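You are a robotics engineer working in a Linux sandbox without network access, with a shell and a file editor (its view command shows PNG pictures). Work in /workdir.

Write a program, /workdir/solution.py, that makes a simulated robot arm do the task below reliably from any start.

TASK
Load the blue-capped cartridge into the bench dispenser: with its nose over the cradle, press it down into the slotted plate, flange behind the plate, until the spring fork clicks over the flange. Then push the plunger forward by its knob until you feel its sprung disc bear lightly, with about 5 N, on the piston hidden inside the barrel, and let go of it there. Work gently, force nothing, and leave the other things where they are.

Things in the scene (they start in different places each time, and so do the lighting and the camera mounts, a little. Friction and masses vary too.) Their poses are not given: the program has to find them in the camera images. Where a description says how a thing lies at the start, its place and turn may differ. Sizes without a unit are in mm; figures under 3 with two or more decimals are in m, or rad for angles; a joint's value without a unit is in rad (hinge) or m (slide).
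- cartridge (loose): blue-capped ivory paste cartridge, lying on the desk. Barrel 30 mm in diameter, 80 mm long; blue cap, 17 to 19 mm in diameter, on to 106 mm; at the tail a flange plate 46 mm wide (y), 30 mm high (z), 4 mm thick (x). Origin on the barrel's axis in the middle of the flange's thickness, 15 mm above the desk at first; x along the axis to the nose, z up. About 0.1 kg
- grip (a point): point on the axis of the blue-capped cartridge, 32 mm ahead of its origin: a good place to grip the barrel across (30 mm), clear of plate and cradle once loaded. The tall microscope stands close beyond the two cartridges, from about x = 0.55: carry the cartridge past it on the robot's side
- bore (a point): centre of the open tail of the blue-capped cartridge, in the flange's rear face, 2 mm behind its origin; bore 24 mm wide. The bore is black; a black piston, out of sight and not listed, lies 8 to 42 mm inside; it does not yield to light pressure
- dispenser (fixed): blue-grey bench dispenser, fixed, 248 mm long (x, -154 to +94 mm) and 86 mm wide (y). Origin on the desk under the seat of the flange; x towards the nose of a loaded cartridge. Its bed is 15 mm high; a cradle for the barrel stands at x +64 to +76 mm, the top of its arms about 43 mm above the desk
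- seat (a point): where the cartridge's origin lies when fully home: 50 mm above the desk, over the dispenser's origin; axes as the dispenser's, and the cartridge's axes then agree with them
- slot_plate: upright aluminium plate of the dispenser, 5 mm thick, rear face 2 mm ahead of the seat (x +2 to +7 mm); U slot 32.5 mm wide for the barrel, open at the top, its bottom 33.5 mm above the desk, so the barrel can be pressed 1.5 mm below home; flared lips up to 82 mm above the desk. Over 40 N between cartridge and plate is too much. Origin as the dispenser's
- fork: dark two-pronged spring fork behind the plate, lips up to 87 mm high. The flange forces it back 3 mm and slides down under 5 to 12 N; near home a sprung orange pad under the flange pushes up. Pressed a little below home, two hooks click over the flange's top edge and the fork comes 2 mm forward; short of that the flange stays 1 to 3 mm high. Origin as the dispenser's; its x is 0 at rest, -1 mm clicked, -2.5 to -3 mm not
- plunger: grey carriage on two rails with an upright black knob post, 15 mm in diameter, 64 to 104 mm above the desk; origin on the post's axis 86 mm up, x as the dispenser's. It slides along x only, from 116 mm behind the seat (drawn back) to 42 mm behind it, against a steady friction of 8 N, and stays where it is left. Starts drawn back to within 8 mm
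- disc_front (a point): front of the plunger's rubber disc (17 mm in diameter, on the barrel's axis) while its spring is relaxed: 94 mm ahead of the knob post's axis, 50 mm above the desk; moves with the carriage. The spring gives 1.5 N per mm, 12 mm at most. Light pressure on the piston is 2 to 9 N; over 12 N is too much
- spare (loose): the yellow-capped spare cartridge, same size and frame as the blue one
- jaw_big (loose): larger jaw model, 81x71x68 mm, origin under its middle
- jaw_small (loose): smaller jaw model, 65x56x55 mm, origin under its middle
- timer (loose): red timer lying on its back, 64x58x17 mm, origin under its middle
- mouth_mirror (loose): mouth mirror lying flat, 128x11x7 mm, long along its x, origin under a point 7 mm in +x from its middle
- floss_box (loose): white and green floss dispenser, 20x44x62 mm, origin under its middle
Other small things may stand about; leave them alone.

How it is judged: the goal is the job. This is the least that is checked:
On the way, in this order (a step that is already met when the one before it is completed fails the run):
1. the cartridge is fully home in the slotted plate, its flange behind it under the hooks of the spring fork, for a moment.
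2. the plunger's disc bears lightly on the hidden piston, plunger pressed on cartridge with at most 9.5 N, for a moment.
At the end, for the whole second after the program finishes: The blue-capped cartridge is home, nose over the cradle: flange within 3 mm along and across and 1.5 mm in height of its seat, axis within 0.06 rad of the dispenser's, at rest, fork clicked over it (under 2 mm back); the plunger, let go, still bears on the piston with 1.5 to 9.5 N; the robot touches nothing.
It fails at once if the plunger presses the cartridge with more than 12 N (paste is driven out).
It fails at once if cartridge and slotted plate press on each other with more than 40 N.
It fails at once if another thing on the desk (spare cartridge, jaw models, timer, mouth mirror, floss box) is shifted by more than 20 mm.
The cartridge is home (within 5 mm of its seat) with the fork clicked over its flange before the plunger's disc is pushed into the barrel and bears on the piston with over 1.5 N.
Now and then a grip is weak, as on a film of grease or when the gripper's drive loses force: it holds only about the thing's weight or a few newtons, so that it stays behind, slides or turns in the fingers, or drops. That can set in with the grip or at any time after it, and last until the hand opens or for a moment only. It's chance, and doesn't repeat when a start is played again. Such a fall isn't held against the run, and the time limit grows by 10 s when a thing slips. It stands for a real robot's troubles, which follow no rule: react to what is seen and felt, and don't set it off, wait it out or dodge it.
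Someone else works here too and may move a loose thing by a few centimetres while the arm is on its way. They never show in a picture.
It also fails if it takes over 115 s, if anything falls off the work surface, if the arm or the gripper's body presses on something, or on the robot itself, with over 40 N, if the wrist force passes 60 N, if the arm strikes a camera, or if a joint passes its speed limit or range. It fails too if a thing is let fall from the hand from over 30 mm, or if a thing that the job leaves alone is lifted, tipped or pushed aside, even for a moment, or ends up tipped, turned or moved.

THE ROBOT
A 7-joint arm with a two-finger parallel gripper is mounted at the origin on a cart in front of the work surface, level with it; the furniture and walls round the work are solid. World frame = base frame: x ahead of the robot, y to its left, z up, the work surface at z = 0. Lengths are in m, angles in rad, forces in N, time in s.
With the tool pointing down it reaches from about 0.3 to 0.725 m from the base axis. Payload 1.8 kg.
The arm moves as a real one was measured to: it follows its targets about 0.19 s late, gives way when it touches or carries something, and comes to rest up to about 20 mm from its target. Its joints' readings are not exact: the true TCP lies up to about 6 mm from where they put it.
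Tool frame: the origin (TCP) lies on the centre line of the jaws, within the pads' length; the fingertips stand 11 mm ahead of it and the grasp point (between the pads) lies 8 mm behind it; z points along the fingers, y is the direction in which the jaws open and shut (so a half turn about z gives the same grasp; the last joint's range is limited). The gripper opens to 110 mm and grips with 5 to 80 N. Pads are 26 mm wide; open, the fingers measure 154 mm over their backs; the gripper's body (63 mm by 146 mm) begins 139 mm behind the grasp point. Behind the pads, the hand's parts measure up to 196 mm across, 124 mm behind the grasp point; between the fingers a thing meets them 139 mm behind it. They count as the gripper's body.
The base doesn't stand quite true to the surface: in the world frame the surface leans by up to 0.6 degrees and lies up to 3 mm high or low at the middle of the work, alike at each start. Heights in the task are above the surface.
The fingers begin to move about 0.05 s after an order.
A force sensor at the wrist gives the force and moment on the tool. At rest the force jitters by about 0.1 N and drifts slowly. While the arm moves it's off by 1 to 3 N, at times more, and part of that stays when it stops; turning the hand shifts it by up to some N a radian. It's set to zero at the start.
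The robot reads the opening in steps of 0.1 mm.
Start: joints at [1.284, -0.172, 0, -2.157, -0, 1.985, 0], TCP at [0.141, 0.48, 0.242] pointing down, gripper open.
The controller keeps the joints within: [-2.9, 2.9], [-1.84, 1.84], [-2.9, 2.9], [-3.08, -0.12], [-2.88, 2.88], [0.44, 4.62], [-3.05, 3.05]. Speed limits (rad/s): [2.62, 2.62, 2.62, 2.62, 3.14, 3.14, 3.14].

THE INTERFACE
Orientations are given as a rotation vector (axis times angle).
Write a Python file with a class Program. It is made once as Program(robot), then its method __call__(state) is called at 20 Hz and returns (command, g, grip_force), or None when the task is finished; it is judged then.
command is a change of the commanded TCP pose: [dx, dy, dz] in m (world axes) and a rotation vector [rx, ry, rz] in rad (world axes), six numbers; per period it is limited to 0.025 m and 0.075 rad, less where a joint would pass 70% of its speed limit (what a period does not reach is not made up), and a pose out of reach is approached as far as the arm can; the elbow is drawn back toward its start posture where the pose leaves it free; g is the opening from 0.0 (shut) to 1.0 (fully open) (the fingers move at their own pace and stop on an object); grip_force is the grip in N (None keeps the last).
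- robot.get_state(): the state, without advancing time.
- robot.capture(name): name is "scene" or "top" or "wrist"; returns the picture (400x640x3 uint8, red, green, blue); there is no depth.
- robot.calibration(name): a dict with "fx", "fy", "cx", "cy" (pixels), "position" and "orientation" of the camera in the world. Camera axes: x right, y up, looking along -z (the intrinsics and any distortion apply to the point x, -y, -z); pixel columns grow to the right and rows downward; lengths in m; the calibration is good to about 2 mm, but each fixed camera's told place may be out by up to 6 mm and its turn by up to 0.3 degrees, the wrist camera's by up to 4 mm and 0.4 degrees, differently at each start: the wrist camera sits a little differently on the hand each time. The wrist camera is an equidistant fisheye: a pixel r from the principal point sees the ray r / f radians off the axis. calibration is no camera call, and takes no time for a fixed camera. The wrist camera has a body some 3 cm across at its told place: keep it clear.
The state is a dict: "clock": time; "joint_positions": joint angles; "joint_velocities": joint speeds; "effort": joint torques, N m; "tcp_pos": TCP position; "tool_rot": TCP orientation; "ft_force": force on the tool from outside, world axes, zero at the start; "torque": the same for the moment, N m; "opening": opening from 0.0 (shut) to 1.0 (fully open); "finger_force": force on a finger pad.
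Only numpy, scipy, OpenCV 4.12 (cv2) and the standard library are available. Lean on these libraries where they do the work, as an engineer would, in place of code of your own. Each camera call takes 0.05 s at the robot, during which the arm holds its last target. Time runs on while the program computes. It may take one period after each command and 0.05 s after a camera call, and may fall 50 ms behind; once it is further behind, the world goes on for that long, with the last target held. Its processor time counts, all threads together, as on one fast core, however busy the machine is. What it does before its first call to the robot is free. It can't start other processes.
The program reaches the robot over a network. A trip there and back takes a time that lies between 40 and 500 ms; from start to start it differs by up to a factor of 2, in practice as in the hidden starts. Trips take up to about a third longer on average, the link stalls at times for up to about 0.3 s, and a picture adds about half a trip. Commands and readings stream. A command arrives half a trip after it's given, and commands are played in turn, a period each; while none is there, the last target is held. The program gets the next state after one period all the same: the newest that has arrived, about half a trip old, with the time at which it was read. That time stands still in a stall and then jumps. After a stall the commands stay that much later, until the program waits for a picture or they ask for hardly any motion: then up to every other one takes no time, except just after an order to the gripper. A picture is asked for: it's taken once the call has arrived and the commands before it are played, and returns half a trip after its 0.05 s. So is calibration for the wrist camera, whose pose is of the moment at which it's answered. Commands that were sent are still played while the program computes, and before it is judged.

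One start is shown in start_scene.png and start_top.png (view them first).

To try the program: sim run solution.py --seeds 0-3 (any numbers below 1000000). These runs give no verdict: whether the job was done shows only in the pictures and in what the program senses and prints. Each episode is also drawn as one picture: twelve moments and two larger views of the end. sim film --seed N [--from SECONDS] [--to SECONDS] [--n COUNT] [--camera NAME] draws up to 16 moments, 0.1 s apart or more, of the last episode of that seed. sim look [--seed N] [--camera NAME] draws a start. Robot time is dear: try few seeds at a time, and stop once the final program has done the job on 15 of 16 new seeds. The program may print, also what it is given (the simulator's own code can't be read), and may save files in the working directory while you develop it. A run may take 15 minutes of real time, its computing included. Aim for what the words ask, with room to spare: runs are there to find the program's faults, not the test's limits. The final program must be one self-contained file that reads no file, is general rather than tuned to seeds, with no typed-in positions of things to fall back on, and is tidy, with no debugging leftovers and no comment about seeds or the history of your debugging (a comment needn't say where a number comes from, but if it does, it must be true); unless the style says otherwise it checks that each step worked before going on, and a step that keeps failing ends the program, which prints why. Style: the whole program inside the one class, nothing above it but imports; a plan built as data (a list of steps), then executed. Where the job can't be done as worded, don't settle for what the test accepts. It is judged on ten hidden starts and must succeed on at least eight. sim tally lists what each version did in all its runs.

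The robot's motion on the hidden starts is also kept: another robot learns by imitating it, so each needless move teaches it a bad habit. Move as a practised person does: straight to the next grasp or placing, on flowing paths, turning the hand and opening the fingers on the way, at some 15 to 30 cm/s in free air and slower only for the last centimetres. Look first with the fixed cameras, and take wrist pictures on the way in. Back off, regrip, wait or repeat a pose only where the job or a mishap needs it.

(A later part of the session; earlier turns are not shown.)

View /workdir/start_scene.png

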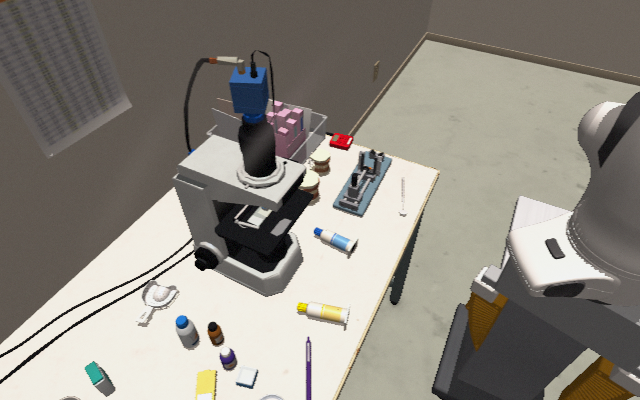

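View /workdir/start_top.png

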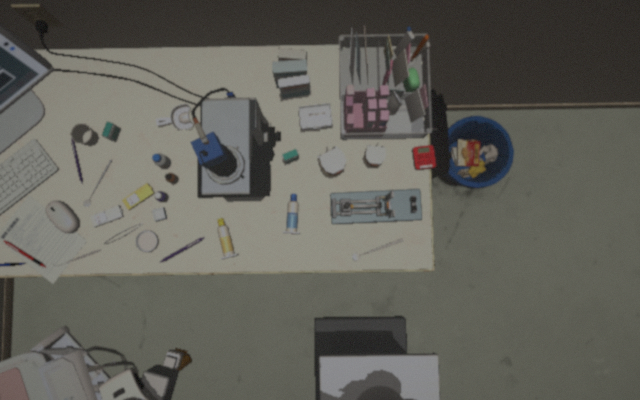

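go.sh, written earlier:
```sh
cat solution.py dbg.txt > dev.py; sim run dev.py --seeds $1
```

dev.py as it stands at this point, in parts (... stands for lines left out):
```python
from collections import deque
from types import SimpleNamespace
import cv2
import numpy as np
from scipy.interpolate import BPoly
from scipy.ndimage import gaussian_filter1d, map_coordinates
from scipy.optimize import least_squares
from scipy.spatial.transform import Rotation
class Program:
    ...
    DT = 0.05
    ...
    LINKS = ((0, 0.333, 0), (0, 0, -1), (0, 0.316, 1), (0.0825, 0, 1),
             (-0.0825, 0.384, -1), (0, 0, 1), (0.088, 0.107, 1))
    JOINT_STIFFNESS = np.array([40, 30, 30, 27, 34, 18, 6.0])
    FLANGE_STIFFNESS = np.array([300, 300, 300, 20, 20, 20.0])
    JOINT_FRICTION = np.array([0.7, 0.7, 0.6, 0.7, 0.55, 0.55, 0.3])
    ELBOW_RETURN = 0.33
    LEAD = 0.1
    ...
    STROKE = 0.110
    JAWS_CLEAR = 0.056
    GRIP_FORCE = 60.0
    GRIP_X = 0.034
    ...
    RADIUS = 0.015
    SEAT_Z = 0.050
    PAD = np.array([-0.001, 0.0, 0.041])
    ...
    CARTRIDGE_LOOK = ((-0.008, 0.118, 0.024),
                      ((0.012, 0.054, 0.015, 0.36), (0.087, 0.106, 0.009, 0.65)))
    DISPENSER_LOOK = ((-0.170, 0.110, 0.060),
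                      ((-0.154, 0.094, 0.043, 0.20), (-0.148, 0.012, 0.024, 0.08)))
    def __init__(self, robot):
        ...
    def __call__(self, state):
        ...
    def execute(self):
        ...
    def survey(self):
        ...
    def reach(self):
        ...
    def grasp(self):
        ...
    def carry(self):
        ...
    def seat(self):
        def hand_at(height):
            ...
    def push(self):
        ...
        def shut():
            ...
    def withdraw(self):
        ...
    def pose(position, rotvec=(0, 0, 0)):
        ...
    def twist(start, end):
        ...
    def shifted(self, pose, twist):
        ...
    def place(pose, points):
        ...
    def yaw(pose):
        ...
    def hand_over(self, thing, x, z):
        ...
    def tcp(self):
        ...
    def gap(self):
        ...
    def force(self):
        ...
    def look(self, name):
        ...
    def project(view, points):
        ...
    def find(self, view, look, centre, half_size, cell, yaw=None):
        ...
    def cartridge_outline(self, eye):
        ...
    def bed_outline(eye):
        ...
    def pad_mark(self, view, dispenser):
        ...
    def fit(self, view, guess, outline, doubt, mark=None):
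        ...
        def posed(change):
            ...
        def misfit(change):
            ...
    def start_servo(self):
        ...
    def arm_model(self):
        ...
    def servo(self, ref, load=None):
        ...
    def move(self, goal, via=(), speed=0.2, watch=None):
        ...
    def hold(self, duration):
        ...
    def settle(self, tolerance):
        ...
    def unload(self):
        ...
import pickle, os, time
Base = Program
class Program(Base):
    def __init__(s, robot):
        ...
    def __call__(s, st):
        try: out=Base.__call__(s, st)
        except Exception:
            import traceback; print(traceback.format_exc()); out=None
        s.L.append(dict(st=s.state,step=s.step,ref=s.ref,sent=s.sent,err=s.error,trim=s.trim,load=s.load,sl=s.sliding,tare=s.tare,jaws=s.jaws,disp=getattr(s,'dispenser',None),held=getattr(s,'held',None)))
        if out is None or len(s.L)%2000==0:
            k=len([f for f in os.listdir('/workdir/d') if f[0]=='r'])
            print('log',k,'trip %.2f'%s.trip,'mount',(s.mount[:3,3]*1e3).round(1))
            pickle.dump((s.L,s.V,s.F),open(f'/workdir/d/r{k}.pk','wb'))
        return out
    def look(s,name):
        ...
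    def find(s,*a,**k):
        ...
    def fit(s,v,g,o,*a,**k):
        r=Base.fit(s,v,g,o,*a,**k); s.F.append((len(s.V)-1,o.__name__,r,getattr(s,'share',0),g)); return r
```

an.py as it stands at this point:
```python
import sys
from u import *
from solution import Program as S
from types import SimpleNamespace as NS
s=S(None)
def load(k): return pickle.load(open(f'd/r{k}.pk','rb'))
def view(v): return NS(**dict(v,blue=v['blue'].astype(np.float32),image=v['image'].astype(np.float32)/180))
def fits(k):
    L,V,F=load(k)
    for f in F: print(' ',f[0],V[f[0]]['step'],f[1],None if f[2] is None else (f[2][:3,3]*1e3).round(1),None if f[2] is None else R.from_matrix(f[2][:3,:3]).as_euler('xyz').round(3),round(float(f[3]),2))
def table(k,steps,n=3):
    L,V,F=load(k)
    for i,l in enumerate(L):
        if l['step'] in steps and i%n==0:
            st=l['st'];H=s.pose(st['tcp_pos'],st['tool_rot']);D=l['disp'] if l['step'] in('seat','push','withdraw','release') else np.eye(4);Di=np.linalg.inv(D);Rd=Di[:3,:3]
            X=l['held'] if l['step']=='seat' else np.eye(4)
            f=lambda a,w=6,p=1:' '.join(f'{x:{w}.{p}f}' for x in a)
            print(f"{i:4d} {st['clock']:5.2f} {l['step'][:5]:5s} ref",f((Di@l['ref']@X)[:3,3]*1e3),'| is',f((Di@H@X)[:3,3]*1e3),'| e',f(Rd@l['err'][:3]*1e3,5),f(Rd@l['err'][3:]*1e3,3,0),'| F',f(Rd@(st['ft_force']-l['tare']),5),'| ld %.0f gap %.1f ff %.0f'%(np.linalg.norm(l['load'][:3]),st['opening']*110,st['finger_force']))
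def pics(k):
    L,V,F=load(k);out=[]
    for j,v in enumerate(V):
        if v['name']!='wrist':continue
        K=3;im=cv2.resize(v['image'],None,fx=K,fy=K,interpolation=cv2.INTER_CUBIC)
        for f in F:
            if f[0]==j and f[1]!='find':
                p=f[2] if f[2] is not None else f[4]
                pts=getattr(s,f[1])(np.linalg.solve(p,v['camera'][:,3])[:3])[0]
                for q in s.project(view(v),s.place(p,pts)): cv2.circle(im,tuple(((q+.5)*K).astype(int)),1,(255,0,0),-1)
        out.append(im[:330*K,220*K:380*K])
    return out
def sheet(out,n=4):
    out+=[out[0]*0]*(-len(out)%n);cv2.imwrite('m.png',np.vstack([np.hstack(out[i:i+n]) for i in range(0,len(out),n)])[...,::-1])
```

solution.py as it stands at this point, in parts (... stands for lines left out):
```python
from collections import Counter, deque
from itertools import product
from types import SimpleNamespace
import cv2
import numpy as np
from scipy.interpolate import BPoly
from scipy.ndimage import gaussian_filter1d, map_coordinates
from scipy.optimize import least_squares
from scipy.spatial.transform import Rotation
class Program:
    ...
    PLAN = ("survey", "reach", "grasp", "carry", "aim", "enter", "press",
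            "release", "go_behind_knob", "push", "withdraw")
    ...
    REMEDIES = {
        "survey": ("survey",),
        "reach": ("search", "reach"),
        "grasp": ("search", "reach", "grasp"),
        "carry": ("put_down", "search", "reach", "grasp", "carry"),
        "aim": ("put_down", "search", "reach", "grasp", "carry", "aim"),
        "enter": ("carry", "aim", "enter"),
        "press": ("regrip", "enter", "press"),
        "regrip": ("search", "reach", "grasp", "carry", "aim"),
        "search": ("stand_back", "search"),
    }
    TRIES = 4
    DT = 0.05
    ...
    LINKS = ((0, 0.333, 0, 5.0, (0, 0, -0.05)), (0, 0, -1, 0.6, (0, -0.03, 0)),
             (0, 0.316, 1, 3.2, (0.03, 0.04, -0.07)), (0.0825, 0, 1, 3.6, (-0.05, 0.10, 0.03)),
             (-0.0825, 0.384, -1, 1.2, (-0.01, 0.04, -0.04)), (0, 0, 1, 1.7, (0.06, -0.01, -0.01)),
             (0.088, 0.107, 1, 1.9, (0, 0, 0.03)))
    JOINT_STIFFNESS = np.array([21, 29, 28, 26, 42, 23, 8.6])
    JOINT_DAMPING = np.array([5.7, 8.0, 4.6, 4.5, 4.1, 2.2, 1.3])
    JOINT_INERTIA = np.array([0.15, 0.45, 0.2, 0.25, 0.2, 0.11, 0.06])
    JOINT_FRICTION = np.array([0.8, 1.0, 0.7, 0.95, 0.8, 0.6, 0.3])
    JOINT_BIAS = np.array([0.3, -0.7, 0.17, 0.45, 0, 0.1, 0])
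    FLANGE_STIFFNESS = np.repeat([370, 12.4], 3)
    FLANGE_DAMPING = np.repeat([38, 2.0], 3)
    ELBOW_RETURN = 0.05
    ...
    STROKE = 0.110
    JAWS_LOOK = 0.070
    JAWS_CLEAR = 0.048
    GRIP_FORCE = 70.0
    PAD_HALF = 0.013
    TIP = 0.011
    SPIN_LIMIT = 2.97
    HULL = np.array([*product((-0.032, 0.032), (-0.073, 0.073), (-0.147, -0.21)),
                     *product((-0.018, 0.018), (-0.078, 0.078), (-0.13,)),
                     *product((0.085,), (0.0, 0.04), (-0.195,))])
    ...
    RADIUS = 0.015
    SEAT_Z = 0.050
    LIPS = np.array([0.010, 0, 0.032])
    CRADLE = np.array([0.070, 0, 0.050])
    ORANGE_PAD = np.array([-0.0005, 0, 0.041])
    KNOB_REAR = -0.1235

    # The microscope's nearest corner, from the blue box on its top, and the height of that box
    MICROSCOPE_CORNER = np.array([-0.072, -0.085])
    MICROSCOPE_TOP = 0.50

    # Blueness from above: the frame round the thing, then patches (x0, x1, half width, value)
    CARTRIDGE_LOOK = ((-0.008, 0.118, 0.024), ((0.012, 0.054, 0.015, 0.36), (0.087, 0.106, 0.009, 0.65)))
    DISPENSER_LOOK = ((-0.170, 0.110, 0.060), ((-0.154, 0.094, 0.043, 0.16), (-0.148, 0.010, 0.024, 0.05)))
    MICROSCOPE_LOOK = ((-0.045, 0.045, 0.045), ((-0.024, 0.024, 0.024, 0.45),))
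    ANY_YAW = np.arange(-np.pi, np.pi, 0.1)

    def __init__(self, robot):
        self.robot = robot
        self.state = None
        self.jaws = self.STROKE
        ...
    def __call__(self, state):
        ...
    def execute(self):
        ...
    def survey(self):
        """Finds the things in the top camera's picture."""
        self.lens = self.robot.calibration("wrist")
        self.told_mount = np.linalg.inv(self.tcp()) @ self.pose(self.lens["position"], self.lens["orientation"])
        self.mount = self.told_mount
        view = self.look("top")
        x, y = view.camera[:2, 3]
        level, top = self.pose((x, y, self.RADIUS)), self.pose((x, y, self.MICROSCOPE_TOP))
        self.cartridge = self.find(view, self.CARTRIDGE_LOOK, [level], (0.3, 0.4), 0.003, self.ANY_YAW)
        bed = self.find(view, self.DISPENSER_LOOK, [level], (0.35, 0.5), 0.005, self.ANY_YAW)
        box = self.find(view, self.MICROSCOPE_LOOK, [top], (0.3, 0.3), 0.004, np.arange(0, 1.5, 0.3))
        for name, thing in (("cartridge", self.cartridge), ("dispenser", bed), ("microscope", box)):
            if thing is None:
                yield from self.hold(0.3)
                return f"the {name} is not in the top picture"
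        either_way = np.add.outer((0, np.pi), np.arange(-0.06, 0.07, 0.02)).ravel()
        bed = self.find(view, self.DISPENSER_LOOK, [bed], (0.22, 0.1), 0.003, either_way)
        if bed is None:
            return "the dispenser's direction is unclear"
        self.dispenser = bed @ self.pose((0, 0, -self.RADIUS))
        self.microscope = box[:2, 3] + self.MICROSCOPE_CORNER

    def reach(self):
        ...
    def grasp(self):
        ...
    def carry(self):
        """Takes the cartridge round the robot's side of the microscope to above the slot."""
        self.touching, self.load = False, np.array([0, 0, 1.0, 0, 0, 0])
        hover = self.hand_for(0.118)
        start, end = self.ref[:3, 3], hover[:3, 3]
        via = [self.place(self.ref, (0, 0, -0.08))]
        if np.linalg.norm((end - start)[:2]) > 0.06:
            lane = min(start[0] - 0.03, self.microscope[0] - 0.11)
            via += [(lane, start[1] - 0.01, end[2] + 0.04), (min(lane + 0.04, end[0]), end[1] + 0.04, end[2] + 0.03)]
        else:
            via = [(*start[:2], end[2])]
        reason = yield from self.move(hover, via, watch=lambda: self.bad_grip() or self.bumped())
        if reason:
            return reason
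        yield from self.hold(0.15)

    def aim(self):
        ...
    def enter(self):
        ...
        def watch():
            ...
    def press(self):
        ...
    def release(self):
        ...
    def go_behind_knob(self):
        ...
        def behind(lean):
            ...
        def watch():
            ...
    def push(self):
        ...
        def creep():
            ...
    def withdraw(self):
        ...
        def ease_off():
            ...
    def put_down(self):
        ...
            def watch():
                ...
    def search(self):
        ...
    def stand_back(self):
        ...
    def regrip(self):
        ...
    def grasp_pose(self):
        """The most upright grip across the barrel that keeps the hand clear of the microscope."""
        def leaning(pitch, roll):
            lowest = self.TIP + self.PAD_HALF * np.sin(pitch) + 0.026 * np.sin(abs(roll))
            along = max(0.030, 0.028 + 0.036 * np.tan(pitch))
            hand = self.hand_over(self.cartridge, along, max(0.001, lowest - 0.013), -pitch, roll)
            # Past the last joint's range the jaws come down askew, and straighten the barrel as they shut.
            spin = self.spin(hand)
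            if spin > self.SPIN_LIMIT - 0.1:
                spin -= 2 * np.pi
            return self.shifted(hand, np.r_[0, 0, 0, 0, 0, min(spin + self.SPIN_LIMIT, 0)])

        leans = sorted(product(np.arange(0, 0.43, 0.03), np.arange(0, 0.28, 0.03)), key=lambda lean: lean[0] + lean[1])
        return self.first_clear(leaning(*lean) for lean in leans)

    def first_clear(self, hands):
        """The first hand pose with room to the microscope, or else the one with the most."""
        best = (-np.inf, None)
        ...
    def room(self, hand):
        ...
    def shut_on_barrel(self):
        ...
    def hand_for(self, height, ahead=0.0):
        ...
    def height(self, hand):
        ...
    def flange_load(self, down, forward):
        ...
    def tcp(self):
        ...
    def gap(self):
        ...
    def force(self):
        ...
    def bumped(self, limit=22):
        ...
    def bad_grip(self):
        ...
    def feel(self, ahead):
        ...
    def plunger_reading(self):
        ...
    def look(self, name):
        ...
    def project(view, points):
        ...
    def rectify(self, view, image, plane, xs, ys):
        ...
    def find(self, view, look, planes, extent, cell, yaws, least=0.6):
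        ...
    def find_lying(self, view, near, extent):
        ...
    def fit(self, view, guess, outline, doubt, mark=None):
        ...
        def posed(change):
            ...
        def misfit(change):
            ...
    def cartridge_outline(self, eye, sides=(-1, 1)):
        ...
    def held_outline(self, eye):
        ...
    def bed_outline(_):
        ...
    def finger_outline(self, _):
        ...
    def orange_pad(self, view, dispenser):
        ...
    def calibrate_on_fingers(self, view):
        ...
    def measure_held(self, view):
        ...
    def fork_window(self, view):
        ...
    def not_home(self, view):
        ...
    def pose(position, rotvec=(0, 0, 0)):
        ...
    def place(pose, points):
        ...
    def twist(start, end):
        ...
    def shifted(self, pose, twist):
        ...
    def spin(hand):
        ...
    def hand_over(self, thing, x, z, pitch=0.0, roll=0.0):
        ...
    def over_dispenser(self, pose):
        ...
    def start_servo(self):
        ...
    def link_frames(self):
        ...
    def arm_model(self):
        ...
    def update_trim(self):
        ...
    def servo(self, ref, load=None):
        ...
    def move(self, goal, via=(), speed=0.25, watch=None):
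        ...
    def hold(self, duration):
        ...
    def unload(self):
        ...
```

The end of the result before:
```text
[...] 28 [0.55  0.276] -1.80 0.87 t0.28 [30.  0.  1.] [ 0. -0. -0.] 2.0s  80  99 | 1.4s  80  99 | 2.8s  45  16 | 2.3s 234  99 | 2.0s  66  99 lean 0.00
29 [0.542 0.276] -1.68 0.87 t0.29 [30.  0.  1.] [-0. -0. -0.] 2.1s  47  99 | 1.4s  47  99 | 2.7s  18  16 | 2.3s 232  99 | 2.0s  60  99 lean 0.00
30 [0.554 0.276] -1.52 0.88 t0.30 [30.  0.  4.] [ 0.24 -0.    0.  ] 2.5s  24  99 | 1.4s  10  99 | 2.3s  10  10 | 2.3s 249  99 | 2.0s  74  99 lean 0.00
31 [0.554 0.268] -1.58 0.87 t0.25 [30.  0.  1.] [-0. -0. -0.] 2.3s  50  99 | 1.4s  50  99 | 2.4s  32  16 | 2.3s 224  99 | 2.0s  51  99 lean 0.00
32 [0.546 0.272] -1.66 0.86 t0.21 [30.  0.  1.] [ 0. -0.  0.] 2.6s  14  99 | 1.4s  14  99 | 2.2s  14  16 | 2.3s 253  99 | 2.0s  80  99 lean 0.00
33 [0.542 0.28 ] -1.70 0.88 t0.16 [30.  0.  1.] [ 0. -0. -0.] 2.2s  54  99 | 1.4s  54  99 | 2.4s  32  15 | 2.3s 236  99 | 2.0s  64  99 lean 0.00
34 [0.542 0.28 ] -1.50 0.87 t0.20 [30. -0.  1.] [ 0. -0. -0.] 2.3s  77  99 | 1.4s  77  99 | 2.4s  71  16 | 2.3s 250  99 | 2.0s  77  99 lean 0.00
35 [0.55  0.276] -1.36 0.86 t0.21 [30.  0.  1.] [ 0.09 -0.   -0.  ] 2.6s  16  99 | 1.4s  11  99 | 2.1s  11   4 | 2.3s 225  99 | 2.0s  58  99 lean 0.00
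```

```bash
cd /workdir; python3 - <<'E'
s=open('solution.py').read()
s=s.replace("[-0.072, -0.085]","[-0.062, -0.088]").replace("MICROSCOPE_TOP = 0.50","MICROSCOPE_TOP = 0.46").replace("((-0.024, 0.024, 0.024, 0.45),)","((-0.027, 0.027, 0.027, 0.45),)").replace("(0.3, 0.3), 0.004, np.arange(0, 1.5, 0.3)","(0.3, 0.3), 0.003, np.arange(0, 1.5, 0.3)")
s=s.replace("via = [self.place(self.ref, (0, 0, -0.08))]","via = [self.place(self.ref, (0.01, 0, -0.08))]").replace("lane = min(start[0] - 0.03, self.microscope[0] - 0.11)","lane = min(start[0] - 0.03, self.microscope[0] - 0.13)")
s=s.replace("(lane, start[1] - 0.01, end[2] + 0.04), (min(lane + 0.04, end[0]), end[1] + 0.04, end[2] + 0.03)","(lane, start[1] - 0.01, end[2] + 0.05), (min(lane + 0.03, end[0]), end[1] + 0.03, end[2] + 0.04)")
s=s.replace("np.arange(0, 0.28, 0.03))","np.arange(0, 0.34, 0.03))")
open('solution.py','w').write(s)
d=open('dbg.txt').read()
d=d.replace("'trip %.2f'%s.trip,'mount',(s.mount[:3,3]*1e3).round(1)","'delay %.2f'%s.delay,'told',(s.told_mount[:3,3]*1e3).round(1),'mount',(s.mount[:3,3]*1e3).round(1)")
d=d.replace("s.F.append((len(s.V)-1,o.__name__,r,getattr(s,'share',0),g))","s.F.append((len(s.V)-1,o.__name__,r,getattr(s,'share',0),g))")
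open('dbg.txt','w').write(d)
a=open('an.py').read()
a=a.replace("l['step'] in('seat','push','withdraw','release')","l['step'] in('enter','press','push','withdraw','release','go_behind_knob','regrip','aim')").replace("l['step']=='seat'","l['step'] in('enter','press','aim')")
a=a.replace("if f[0]==j and f[1]!='find':","if f[0]==j and f[1] not in('find','finger_outline'):")
open('an.py','w').write(a)
E
OMP_NUM_THREADS=1 python3 t1.py | cut -c1-200; sh go.sh 0; python3 -c "
from an import *
fits(1);table(1,['grasp','enter','press','release','push','withdraw']);sheet(pics(1))"
```

View /workdir/m.png

```text
[0.6205 0.36   0.4622]
3 [0.563 0.275] -1.80 0.86 t0.32 [30.  0.  1.] [ 0. -0.  0.] 2.0s  83  99 | 1.4s  83  99 | 2.8s  59  16 | 2.3s 228  99 | 2.0s  57  99 lean 0.00
4 [0.56  0.278] -1.80 0.82 t0.20 [39.  0.  3.] [ 0.03 -0.3  -0.  ] 2.5s  25  99 | 1.4s   8  99 | 2.6s   8  16 | 2.3s 212  99 | 2.0s  84  99 lean 0.00
5 [0.569 0.278] -1.68 0.73 t0.24 [30.  0.  1.] [ 0.06 -0.    0.  ] 2.5s  13  99 | 1.4s   9  99 | 2.2s   9  11 | 2.3s 242  99 | 2.0s  69  99 lean 0.00
6 [0.566 0.287] -1.64 0.86 t0.25 [30.  0.  1.] [ 0. -0. -0.] 2.0s 102  99 | 1.4s 102  99 | 2.5s  70  16 | 2.3s 162  99 | 2.0s   9  99 lean 0.06
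7 [0.56  0.275] -1.70 0.85 t0.27 [30.  0.  1.] [-0. -0. -0.] 2.4s  72  99 | 1.4s  72  99 | 2.5s  64  16 | 2.3s 162  99 | 2.0s  10  99 lean 0.12
8 [0.572 0.275] -1.42 0.76 t0.27 [30.  0.  6.] [ 0.33 -0.   -0.  ] 2.8s  26  99 | 1.4s  11  99 | 2.4s  11   6 | 2.4s 240  99 | 2.0s  58  99 lean 0.00
9 [0.569 0.281] -1.44 0.86 t0.27 [30. -0.  1.] [-0.   -0.   -0.19] 2.7s  21  99 | 1.4s  21  99 | 2.2s  21   5 | 2.3s 251  99 | 2.0s  80  99 lean 0.00
10 [0.566 0.278] -1.76 0.84 t0.21 [30. -0.  1.] [ 0. -0. -0.] 2.1s  63  99 | 1.4s  63  99 | 2.8s  41  16 | 2.3s 264  99 | 2.0s  91  99 lean 0.00
11 [0.569 0.281] -1.80 0.87 t0.20 [30.  0.  1.] [ 0.03 -0.06 -0.  ] 2.5s  12  99 | 1.4s   8  99 | 2.2s   7  14 | 2.3s 193  99 | 2.0s  35  99 lean 0.00
12 [0.566 0.278] -1.72 0.85 t0.21 [30.  0.  1.] [-0. -0. -0.] 2.1s  40  99 | 1.4s  40  99 | 2.7s  28  16 | 2.3s 187  99 | 2.0s  15  99 lean 0.00
13 [0.56  0.287] -1.70 0.87 t0.29 [30.  0.  1.] [ 0. -0.  0.] 2.1s  23  99 | 1.4s  23  99 | 2.8s  22  16 | 2.3s 189  99 | 2.0s  17  99 lean 0.00
14 [0.569 0.281] -1.40 0.88 t0.23 [30. -0.  1.] [-0.   -0.   -0.07] 2.6s  23  99 | 1.4s  23  99 | 2.2s  21   6 | 2.3s 236  99 | 2.0s  65  99 lean 0.00
15 [0.572 0.287] -1.80 0.84 t0.25 [30.  0.  3.] [ 0.18 -0.   -0.  ] 2.5s  18  99 | 1.4s   9  99 | 2.4s   9  16 | 2.3s 256  99 | 2.0s  91  99 lean 0.00
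16 [0.569 0.281] -1.66 0.82 t0.31 [30.  0.  1.] [-0. -0. -0.] 2.1s  52  99 | 1.4s  52  99 | 2.9s  29  16 | 2.3s 207  99 | 2.0s  34  99 lean 0.00
17 [0.566 0.278] -1.64 0.86 t0.27 [30.  0.  1.] [-0. -0. -0.] 2.3s  34  99 | 1.4s  34  99 | 2.5s  33  16 | 2.3s 201  99 | 2.0s  28  99 lean 0.00
18 [0.569 0.281] -1.78 0.87 t0.21 [30.  0.  1.] [ 0.03 -0.   -0.  ] 2.8s  12  99 | 1.4s  11  99 | 2.3s  11  16 | 2.3s 264  99 | 2.0s  95  99 lean 0.00
19 [0.569 0.281] -1.78 0.87 t0.26 [30. -0.  1.] [-0. -0.  0.] 2.5s  64  99 | 1.4s  64  99 | 2.5s  64  16 | 2.3s 183  99 | 2.0s  13  99 lean 0.00
20 [0.557 0.275] -1.56 0.79 t0.22 [30. -0.  1.] [-0.   -0.   -0.07] 2.6s  22  99 | 1.4s  22  99 | 2.2s  20   6 | 2.3s 255  99 | 2.0s  82  99 lean 0.00
21 [0.563 0.281] -1.78 0.88 t0.21 [30.  0.  1.] [ 0.06 -0.    0.  ] 2.6s  13  99 | 1.4s   9  99 | 2.3s   9  16 | 2.3s 260  99 | 2.0s  93  99 lean 0.00
22 [0.56  0.278] -1.50 0.84 t0.22 [30.  0.  1.] [-0. -0. -0.] 2.5s  44  99 | 1.4s  44  99 | 2.1s  42   8 | 2.3s 233  99 | 2.0s  60  99 lean 0.00
23 [0.566 0.275] -1.76 0.86 t0.27 [30.  0.  1.] [ 0. -0.  0.] 2.0s  74  99 | 1.4s  74  99 | 2.6s  49  16 | 2.3s 194  99 | 2.0s  21  99 lean 0.00
24 [0.563 0.284] -1.58 0.87 t0.30 [30.  0.  1.] [ 0. -0.  0.] 2.0s  47  99 | 1.4s  47  99 | 2.9s  38  16 | 2.3s 232  99 | 2.0s  58  99 lean 0.00
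25 [0.569 0.275] -1.64 0.84 t0.32 [30.  0.  1.] [-0. -0. -0.] 2.2s  91  99 | 1.4s  91  99 | 2.8s  63  16 | 2.3s 193  99 | 2.0s  20  99 lean 0.00
26 [0.566 0.287] -1.48 0.87 t0.26 [30.  0.  1.] [-0. -0. -0.] 2.6s  19  99 | 1.4s  19  99 | 2.2s  19   2 | 2.3s 247  99 | 2.0s  76  99 lean 0.00
27 [0.566 0.278] -1.66 0.86 t0.22 [30.  0.  1.] [-0. -0. -0.] 2.2s  65  99 | 1.4s  65  99 | 2.4s  49  16 | 2.3s 206  99 | 2.0s  33  99 lean 0.00
28 [0.572 0.281] -1.80 0.87 t0.18 [30.  0.  1.] [ 0. -0. -0.] 2.0s 102  99 | 1.4s 102  99 | 2.8s  72  16 | 2.3s 241  99 | 2.0s  71  99 lean 0.00
29 [0.563 0.281] -1.68 0.87 t0.18 [30.  0.  1.] [-0. -0. -0.] 2.1s  68  99 | 1.4s  68  99 | 2.7s  45  16 | 2.3s 237  99 | 2.0s  65  99 lean 0.00
30 [0.572 0.278] -1.52 0.88 t0.19 [30.  0.  2.] [ 0.15 -0.    0.  ] 2.5s  19  99 | 1.4s  10  99 | 2.4s  10  14 | 2.3s 251  99 | 2.0s  76  99 lean 0.00
31 [0.572 0.272] -1.58 0.87 t0.17 [30.  0.  1.] [-0. -0. -0.] 2.3s  68  99 | 1.4s  68  99 | 2.5s  55  16 | 2.3s 228  99 | 2.0s  55  99 lean 0.00
32 [0.563 0.275] -1.66 0.86 t0.18 [30.  0.  1.] [ 0. -0.  0.] 2.6s  23  99 | 1.4s  23  99 | 2.3s  23  16 | 2.3s 256  99 | 2.0s  83  99 lean 0.00
33 [0.56  0.284] -1.70 0.88 t0.25 [30.  0.  1.] [ 0. -0. -0.] 2.2s  72  99 | 1.4s  72  99 | 2.4s  55  16 | 2.3s 241  99 | 2.0s  68  99 lean 0.00
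34 [0.56  0.284] -1.50 0.87 t0.27 [30. -0.  1.] [ 0. -0. -0.] 2.3s  95  99 | 1.4s  95  99 | 2.5s  94  16 | 2.3s 254  99 | 2.0s  82  99 lean 0.00
35 [0.566 0.278] -1.36 0.86 t0.21 [30.  0.  1.] [ 0. -0. -0.] 2.6s   8  99 | 1.4s   8  99 | 2.1s   8   7 | 2.3s 223  99 | 2.0s  68  99 lean 0.00
seed 0: ran (23.12 s, 0.36 s of it while the program computed)
  peaks (forces smoothed over 0.04 s; joint_speed as a share of its limit): {'wrist_N': 27.74, 'joint_speed': 0.53}
  printed:
    the disc bears with 5.1 N after 27 mm
    done: cartridge loaded, plunger on the piston
    log 1 delay 0.40 told [  66.5   22.7 -209.4] mount [  66.5   22.7 -209.4]
seed 0 drawn, picture: /workdir/pics/film_4_0.png
1 run
  0 survey find [408.2 375.5  15. ] [ 0.     0.    -0.142] 0.93
  0 survey find [518.7  -3.2  15. ] [ 0.     0.    -1.842] 0.88
  0 survey find [624.7 362.7 460. ] [0.  0.  0.3] 0.89
  0 survey find [518.3  -5.1  15. ] [ 0.     0.    -1.802] 0.86
  1 reach finger_outline None None 0.12
  1 reach find [415.8 373.3  15. ] [ 0.     0.    -0.142] 0.93
  1 reach cartridge_outline [411.9 370.5  13.3] [-0.    -0.002 -0.093] 0.95
  2 aim find [515.8  -9.1 118.3] [ 0.01   0.007 -1.803] 0.82
  2 aim held_outline [519.1  -5.1 116.5] [ 0.01  -0.014 -1.799] 0.92
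  2 aim find [516.4 -17.   15. ] [ 0.     0.    -1.842] 0.58
  2 aim bed_outline [518.9 -11.5  -3.7] [ 0.     0.    -1.827] 1.0
  45  3.53 grasp ref  438.0  371.2   75.8 | is  437.6  372.1   76.4 | e   0.3  -0.9  -0.4  -0 -13   1 | F   0.2   0.5   0.1 | ld 0 gap 70.0 ff 0
  48  3.68 grasp ref  438.9  370.3   72.5 | is  437.6  372.2   76.4 | e   0.3  -0.9  -0.4  -0 -13   1 | F   0.1   0.4   0.0 | ld 0 gap 70.0 ff 0
  51  3.83 grasp ref  440.6  368.8   62.7 | is  437.5  372.3   76.4 | e   0.4  -1.0  -0.4  -0 -13   2 | F  -0.0   0.1   0.0 | ld 0 gap 63.2 ff 0
  54  3.98 grasp ref  441.5  368.0   48.1 | is  437.6  372.6   76.2 | e   0.5  -1.5  -0.9  -1 -13   3 | F  -0.0   0.6   0.6 | ld 0 gap 48.6 ff 0
  57  4.13 grasp ref  441.8  367.8   32.8 | is  438.7  371.0   70.9 | e   0.8  -1.2  -0.8  -1 -10   8 | F   0.5  -1.1   0.8 | ld 0 gap 48.1 ff 0
  60  4.27 grasp ref  441.8  367.7   20.7 | is  440.2  369.1   59.2 | e   0.8  -0.7  -1.1   0  -9   7 | F   0.7  -0.4   0.5 | ld 0 gap 48.1 ff 0
  63  4.43 grasp ref  441.8  367.7   15.2 | is  441.2  367.8   40.9 | e   0.4   0.1   2.0   3  -7   3 | F   0.0   0.5  -0.1 | ld 0 gap 48.1 ff 0
  66  4.58 grasp ref  441.8  367.7   14.4 | is  441.3  367.5   26.8 | e   0.5   0.2   1.4   4  -6   2 | F   0.4   0.3  -0.9 | ld 0 gap 48.1 ff 0
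  69  4.73 grasp ref  441.8  367.7   14.4 | is  440.9  367.4   16.5 | e   0.9   0.3  -0.2   3  -5   3 | F   0.6  -0.2  -0.3 | ld 0 gap 48.1 ff 0
  72  4.88 grasp ref  441.8  367.7   14.4 | is  440.6  367.6   14.1 | e   1.2   0.1   0.5   1  -5   2 | F   0.2  -0.1  -0.2 | ld 0 gap 48.1 ff 0
 129  8.27 enter ref   -5.7   -1.4  119.9 | is   -6.0   -1.3  120.2 | e   0.2  -0.1  -0.0 -10  -7   2 | F   0.0  -0.1   0.0 | ld 1 gap 26.8 ff 70
 132  8.43 enter ref   -4.8   -1.3  119.2 | is   -6.0   -1.3  120.0 | e   0.2  -0.1   0.1 -10  -7   2 | F   0.3   0.0   0.0 | ld 1 gap 26.8 ff 70
 135  8.58 enter ref   -2.6   -1.1  116.6 | is   -6.1   -1.3  120.0 | e   0.3  -0.0   0.1 -10  -7   2 | F   0.0  -0.1  -0.0 | ld 1 gap 26.8 ff 70
 138  8.72 enter ref   -0.9   -0.9  111.7 | is   -6.0   -1.3  119.9 | e   0.5  -0.1   0.1 -10  -7   2 | F   0.0   0.2   0.2 | ld 1 gap 26.8 ff 70
 141  8.88 enter ref   -0.3   -0.7  105.9 | is   -4.5   -1.4  118.7 | e   0.3   0.2   0.0  -8  -5   4 | F  -0.1  -0.2  -0.2 | ld 1 gap 26.8 ff 70
 144  9.03 enter ref   -0.1   -0.6  100.0 | is   -2.2   -1.5  115.8 | e   0.3   0.5  -0.5  -4  -5  -1 | F   0.8  -0.3   0.3 | ld 1 gap 26.8 ff 70
 147  9.18 enter ref   -0.0   -0.6   94.1 | is   -0.6   -1.0  109.9 | e  -0.0   0.1   0.0  -3  -4  -3 | F   0.5   0.1   0.3 | ld 1 gap 26.8 ff 70
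 150  9.33 enter ref   -0.0   -0.5   88.2 | is   -0.4   -1.9  103.3 | e   0.2   1.1   0.6  -1  -3  -4 | F  -0.0   0.3  -0.4 | ld 1 gap 26.8 ff 70
 153  9.45 enter ref    0.0   -0.4   82.3 | is    0.0   -2.0   98.8 | e  -0.1   1.2  -0.8  -0  -2  -5 | F   1.2  -0.2   0.7 | ld 2 gap 26.8 ff 70
 156  9.62 enter ref    0.0   -0.3   76.4 | is    2.0   -1.3   92.8 | e  -2.1   0.6  -0.7  -1  -0  -4 | F   1.4   0.7   1.2 | ld 4 gap 26.8 ff 70
 159  9.77 enter ref    0.0   -0.3   70.6 | is    2.3   -0.6   89.3 | e  -2.3   0.1  -1.1  -2  -2  -1 | F   1.7  -0.8   3.0 | ld 7 gap 26.8 ff 70
 162  9.93 enter ref    0.0   -0.2   64.7 | is    2.0    0.0   86.6 | e  -2.0  -0.4  -0.2  -4  -5   2 | F   1.7  -1.0   6.8 | ld 8 gap 26.8 ff 70
 165 10.08 enter ref    0.0   -0.1   58.8 | is    1.1   -0.5   80.5 | e  -1.1   0.2   0.0  -3  -6   3 | F  -1.0   0.8   2.9 | ld 8 gap 26.8 ff 70
 168 10.22 enter ref    0.0   -0.1   53.5 | is    0.8   -2.2   68.4 | e  -0.8   2.0   0.3   2  -2   1 | F  -1.0   1.1   3.0 | ld 8 gap 26.8 ff 70
 171 10.38 enter ref    0.0   -0.0   50.2 | is    0.5   -2.2   55.9 | e  -0.5   2.0   0.9   5   2  -2 | F  -1.7   2.0   3.0 | ld 8 gap 26.8 ff 70
 174 10.53 enter ref    0.0   -0.0   49.1 | is    0.5   -1.7   52.6 | e  -0.5   1.5   0.9   5   2  -6 | F  -1.5  -0.3  10.9 | ld 8 gap 26.8 ff 70
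 177 10.68 press ref   -0.0    0.0   49.0 | is    0.6   -1.5   52.4 | e  -0.6   1.3  -0.2   5  -0  -4 | F  -1.2  -0.8  13.3 | ld 8 gap 26.8 ff 70
 180 10.82 press ref   -0.0    0.0   49.0 | is    0.6   -1.4   52.4 | e  -0.6   1.3  -0.2   5  -1  -3 | F  -0.7  -1.4  14.4 | ld 11 gap 26.8 ff 70
 183 10.97 press ref   -0.0    0.0   49.0 | is    0.6   -1.4   52.3 | e  -0.6   1.2  -3.3   5  -1  -4 | F  -0.5  -1.5  14.8 | ld 14 gap 26.8 ff 70
 186 11.12 press ref   -0.0    0.0   49.0 | is    0.6   -1.3   52.3 | e  -0.6   1.2  -3.2   5  -2  -4 | F  -0.6  -1.5  14.8 | ld 17 gap 26.8 ff 70
 189 11.28 press ref   -0.0    0.0   49.0 | is    0.6   -1.2   52.1 | e  -0.6   1.1  -3.0   4  -3  -3 | F  -0.5  -1.2  17.2 | ld 20 gap 26.8 ff 70
 192 11.43 press ref   -0.0    0.0   49.0 | is    0.7   -1.3   51.9 | e  -0.7   1.2  -2.8   4  -3  -3 | F  -0.9  -1.3  20.4 | ld 21 gap 26.8 ff 70
 195 11.58 press ref   -0.0    0.0   49.0 | is    0.7   -1.4   51.7 | e  -0.7   1.3  -2.6   4  -3  -3 | F  -0.7  -1.1  23.3 | ld 21 gap 26.8 ff 70
 198 12.23 press ref   -0.0    0.0   49.0 | is    0.6   -1.4   51.3 | e  -0.6   1.4  -2.2   3  -1  -3 | F  -1.0  -1.1  28.3 | ld 16 gap 26.8 ff 70
 201 12.38 press ref   -0.0    0.0   49.0 | is    0.6   -1.4   51.2 | e  -0.6   1.4  -2.2   3  -1  -3 | F  -1.0  -1.2  28.2 | ld 8 gap 26.8 ff 71
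 204 12.53 press ref   -0.0    0.0   49.0 | is    0.6   -1.4   51.3 | e  -0.6   1.3  -2.2   3  -1  -3 | F  -1.0  -1.2  27.8 | ld 0 gap 26.8 ff 70
 207 12.68 relea ref   29.7   -0.8   51.2 | is   30.2   -1.9   53.7 | e  -0.5   1.0  -2.6   2  -1  -3 | F  -0.0  -1.2  19.0 | ld 0 gap 26.8 ff 70
 249 14.78 push  ref -142.3    0.0   88.0 | is -144.6    1.0   94.9 | e   1.1  -1.0  -0.9   2   3   0 | F   0.1   0.4   0.2 | ld 0 gap 0.4 ff 0
 252 14.93 push  ref -140.6    0.0   88.0 | is -143.3    0.1   86.0 | e  -0.2  -0.1   2.4   0   5   0 | F   0.3   0.2  -0.3 | ld 1 gap 0.4 ff 0
 255 15.08 push  ref -138.9    0.0   88.0 | is -143.5    0.5   85.6 | e   0.0  -0.5   2.4  -2   4   0 | F  -0.1  -0.2   1.0 | ld 2 gap 0.4 ff 0
 258 15.23 push  ref -137.2    0.0   88.0 | is -142.6    0.8   84.9 | e   0.8  -0.8   3.1  -3   3   2 | F   0.5   0.3   0.7 | ld 3 gap 0.4 ff 0
 261 15.38 push  ref -135.4    0.0   88.0 | is -140.4    0.4   84.4 | e   0.4  -0.4   3.6  -2   5   0 | F   0.6  -0.0   0.4 | ld 4 gap 0.4 ff 0
 264 15.53 push  ref -133.7    0.0   88.0 | is -136.4    0.4   85.0 | e  -1.9  -0.4   3.0  -2   6   1 | F  -0.2  -0.5   2.1 | ld 5 gap 0.4 ff 1
 267 15.68 push  ref -132.0    0.0   88.0 | is -134.8    0.8   86.3 | e  -1.8  -0.8   1.7  -5   5   1 | F  -4.2   1.3  -0.3 | ld 6 gap 0.4 ff 2
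 270 15.83 push  ref -130.2    0.0   88.0 | is -134.7    0.8   86.2 | e  -0.2  -0.8   1.8  -5   4   0 | F  -6.0   0.5   0.9 | ld 8 gap 0.4 ff 3
 273 15.97 push  ref -128.5    0.0   88.0 | is -134.6    0.8   86.3 | e   1.4  -0.8   1.7  -5   1   1 | F  -7.8   0.4   0.2 | ld 8 gap 0.4 ff 4
 276 16.12 push  ref -126.8    0.0   88.0 | is -133.8    0.8   86.3 | e   1.8  -0.8   1.7  -4  -1   1 | F  -8.6   0.1   0.5 | ld 8 gap 0.4 ff 4
 279 16.28 push  ref -125.0    0.0   88.0 | is -130.2    0.9   86.2 | e   0.6  -0.9   1.8  -4   1   1 | F  -8.1  -0.6   1.2 | ld 8 gap 0.4 ff 4
 282 16.40 push  ref -123.3    0.0   88.0 | is -126.9    0.9   86.2 | e  -1.0  -0.9   1.8  -3   2   2 | F  -7.3  -0.8   1.1 | ld 8 gap 0.4 ff 4
 285 16.58 push  ref -121.6    0.0   88.0 | is -123.5    1.0   86.2 | e  -2.2  -1.0   1.8  -3   4   2 | F  -8.0   0.0   0.8 | ld 8 gap 0.4 ff 4
 288 16.72 push  ref -119.9    0.0   88.0 | is -122.1    1.0   86.2 | e  -1.8  -1.0   1.8  -3   4   2 | F  -8.4  -0.3   0.8 | ld 8 gap 0.4 ff 4
 291 16.88 push  ref -118.1    0.0   88.0 | is -120.8    1.0   86.2 | e  -1.9  -1.0   1.8  -2   4   2 | F  -8.0   0.6   1.0 | ld 8 gap 0.4 ff 4
 294 17.02 push  ref -116.4    0.0   88.0 | is -119.4    1.0   86.2 | e  -1.6  -1.0   1.8  -2   4   1 | F  -7.8   0.1   1.2 | ld 8 gap 0.4 ff 4
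 297 17.18 push  ref -114.7    0.0   88.0 | is -117.5    1.0   86.2 | e  -1.7  -1.0   1.8  -1   4   1 | F  -8.0  -0.0   0.8 | ld 8 gap 0.4 ff 4
 300 17.33 push  ref -112.9    0.0   88.0 | is -115.6    1.0   86.2 | e  -1.9  -1.0   1.8  -0   4   1 | F  -7.8   0.3   0.4 | ld 8 gap 0.4 ff 4
 303 17.48 push  ref -111.2    0.0   88.0 | is -113.7    1.0   86.3 | e  -2.1  -1.0   1.7   1   3   2 | F  -7.5   0.3   0.2 | ld 8 gap 0.4 ff 4
 306 17.63 push  ref -109.5   -0.0   88.0 | is -111.7    1.0   86.3 | e  -1.8  -1.0   1.7   1   2   2 | F  -8.1  -0.1  -0.0 | ld 8 gap 0.4 ff 4
 309 17.77 push  ref -107.7   -0.0   88.0 | is -110.3    1.0   86.3 | e  -2.1  -1.0   1.7   2   0   2 | F  -9.0  -0.2   0.4 | ld 8 gap 0.4 ff 5
 312 17.93 push  ref -106.0   -0.0   88.0 | is -110.1    1.0   86.3 | e  -0.6  -1.0   1.7   2  -3   2 | F  -9.6  -0.1   0.8 | ld 8 gap 0.4 ff 5
 315 18.07 push  ref -104.9   -0.0   88.0 | is -109.7    1.0   86.3 | e   0.8  -1.0   1.7   2  -5   2 | F -10.1   0.2   0.8 | ld 8 gap 0.4 ff 5
 318 18.23 push  ref -104.9   -0.0   88.0 | is -109.4    1.0   86.4 | e   1.7  -1.0   1.6   1  -7   1 | F  -9.9   0.1   0.4 | ld 8 gap 0.4 ff 5
 321 18.38 push  ref -104.9   -0.0   88.0 | is -109.1    1.0   86.4 | e   1.9  -1.0   1.6   0  -8   1 | F -10.9   0.5   0.6 | ld 8 gap 0.4 ff 5
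 324 18.52 push  ref -104.9   -0.0   88.0 | is -108.8    1.0   86.4 | e   4.0  -1.0   1.6  -0  -9   1 | F -10.4   0.3   0.6 | ld 8 gap 0.4 ff 6
 327 18.68 push  ref -104.9   -0.0   88.0 | is -108.8    1.0   86.4 | e   3.9  -1.0   1.6  -0  -9   1 | F -10.6   0.2   0.7 | ld 8 gap 0.4 ff 5
 330 18.83 push  ref -103.1   -0.0   88.0 | is -108.8    1.0   86.4 | e   3.9  -1.0   1.6  -0  -9   1 | F -10.7   0.2   0.7 | ld 8 gap 0.4 ff 6
 333 18.98 push  ref -101.4   -0.0   88.0 | is -108.8    1.0   86.4 | e   3.9  -1.0   1.6  -0  -9   1 | F -10.5   0.5   0.5 | ld 8 gap 0.4 ff 5
 336 19.13 push  ref  -99.7   -0.0   88.0 | is -108.8    1.0   86.4 | e   3.9  -1.0   1.6  -0  -9   1 | F -10.6   0.6   0.6 | ld 8 gap 0.4 ff 5
 339 19.27 push  ref  -99.1   -0.0   88.0 | is -108.5    1.0   86.4 | e   3.6  -1.0   1.6  -0  -9   1 | F -11.4   0.9  -0.1 | ld 8 gap 0.4 ff 6
 342 19.43 push  ref  -99.1   -0.0   88.0 | is -108.0    1.0   86.4 | e   3.1  -1.0   1.6  -0  -9   0 | F -12.2   0.5  -0.1 | ld 8 gap 0.4 ff 6
 345 19.58 push  ref  -99.1   -0.0   88.0 | is -107.5    1.0   86.4 | e   2.6  -1.0   1.6  -0  -9  -1 | F -13.1   0.8  -0.1 | ld 8 gap 0.4 ff 7
 348 19.73 push  ref  -99.1   -0.0   88.0 | is -107.4    1.0   86.4 | e   2.5  -1.0   1.6  -1  -9  -1 | F -13.0   0.6   0.4 | ld 8 gap 0.4 ff 6
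 351 19.88 withd ref  -99.1    0.0   88.0 | is -107.4    1.0   86.4 | e   8.3  -1.0   1.6  -1  -9  -1 | F -12.8   0.4   0.2 | ld 8 gap 0.4 ff 6
 354 20.02 withd ref -100.3    0.1   87.9 | is -107.4    1.0   86.4 | e   8.3  -1.0   1.6  -1  -9  -1 | F -13.1   0.6   0.1 | ld 3 gap 0.4 ff 6
 357 20.18 withd ref -105.6    0.3   87.6 | is -107.4    1.0   86.4 | e   4.1  -0.8   1.3  -1  -9  -1 | F -13.1   0.6   0.2 | ld 1 gap 0.4 ff 6
 360 20.33 withd ref -115.3    0.7   89.0 | is -107.4    1.0   86.4 | e  -1.1  -0.6   1.2  -1  -9  -1 | F -13.1   0.6   0.3 | ld 1 gap 0.4 ff 6
 363 20.48 withd ref -120.3    1.0   99.6 | is -107.9    1.0   86.5 | e  -0.6  -0.6   1.0  -1  -9  -1 | F  -7.0   1.4  -1.1 | ld 0 gap 0.4 ff 4
 366 20.62 withd ref -121.2    1.0  111.9 | is -108.4    0.9   86.4 | e  -0.1  -0.5   1.2   0  -1  -2 | F  -0.5   0.8   0.8 | ld 0 gap 0.4 ff 0
 369 20.78 withd ref -121.4    1.0  123.6 | is -112.6    0.6   86.6 | e   0.7  -0.0   1.2   5   8  -1 | F   1.2  -0.5   0.0 | ld 0 gap 0.4 ff 0
 372 20.93 withd ref -121.4    1.0  132.2 | is -119.7    0.8   95.2 | e   0.1   0.1   0.4   5   8  -3 | F   0.1  -0.2  -0.2 | ld 0 gap 0.4 ff 0
 375 21.08 withd ref -121.4    1.0  135.9 | is -121.3    1.5  108.4 | e   0.3  -0.5  -0.6   3   7  -4 | F   0.7   0.7   0.7 | ld 0 gap 0.4 ff 0
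 378 21.23 withd ref -121.4    1.0  136.4 | is -121.6    1.5  121.1 | e   0.3  -0.5  -1.3   1   7  -4 | F   0.3   1.1   0.9 | ld 0 gap 0.4 ff 0
 381 21.38 withd ref -121.4    1.0  136.4 | is -121.6    1.6  130.5 | e   0.2  -0.6  -0.6   1   7  -4 | F   0.1  -0.1   1.1 | ld 0 gap 0.4 ff 0
```

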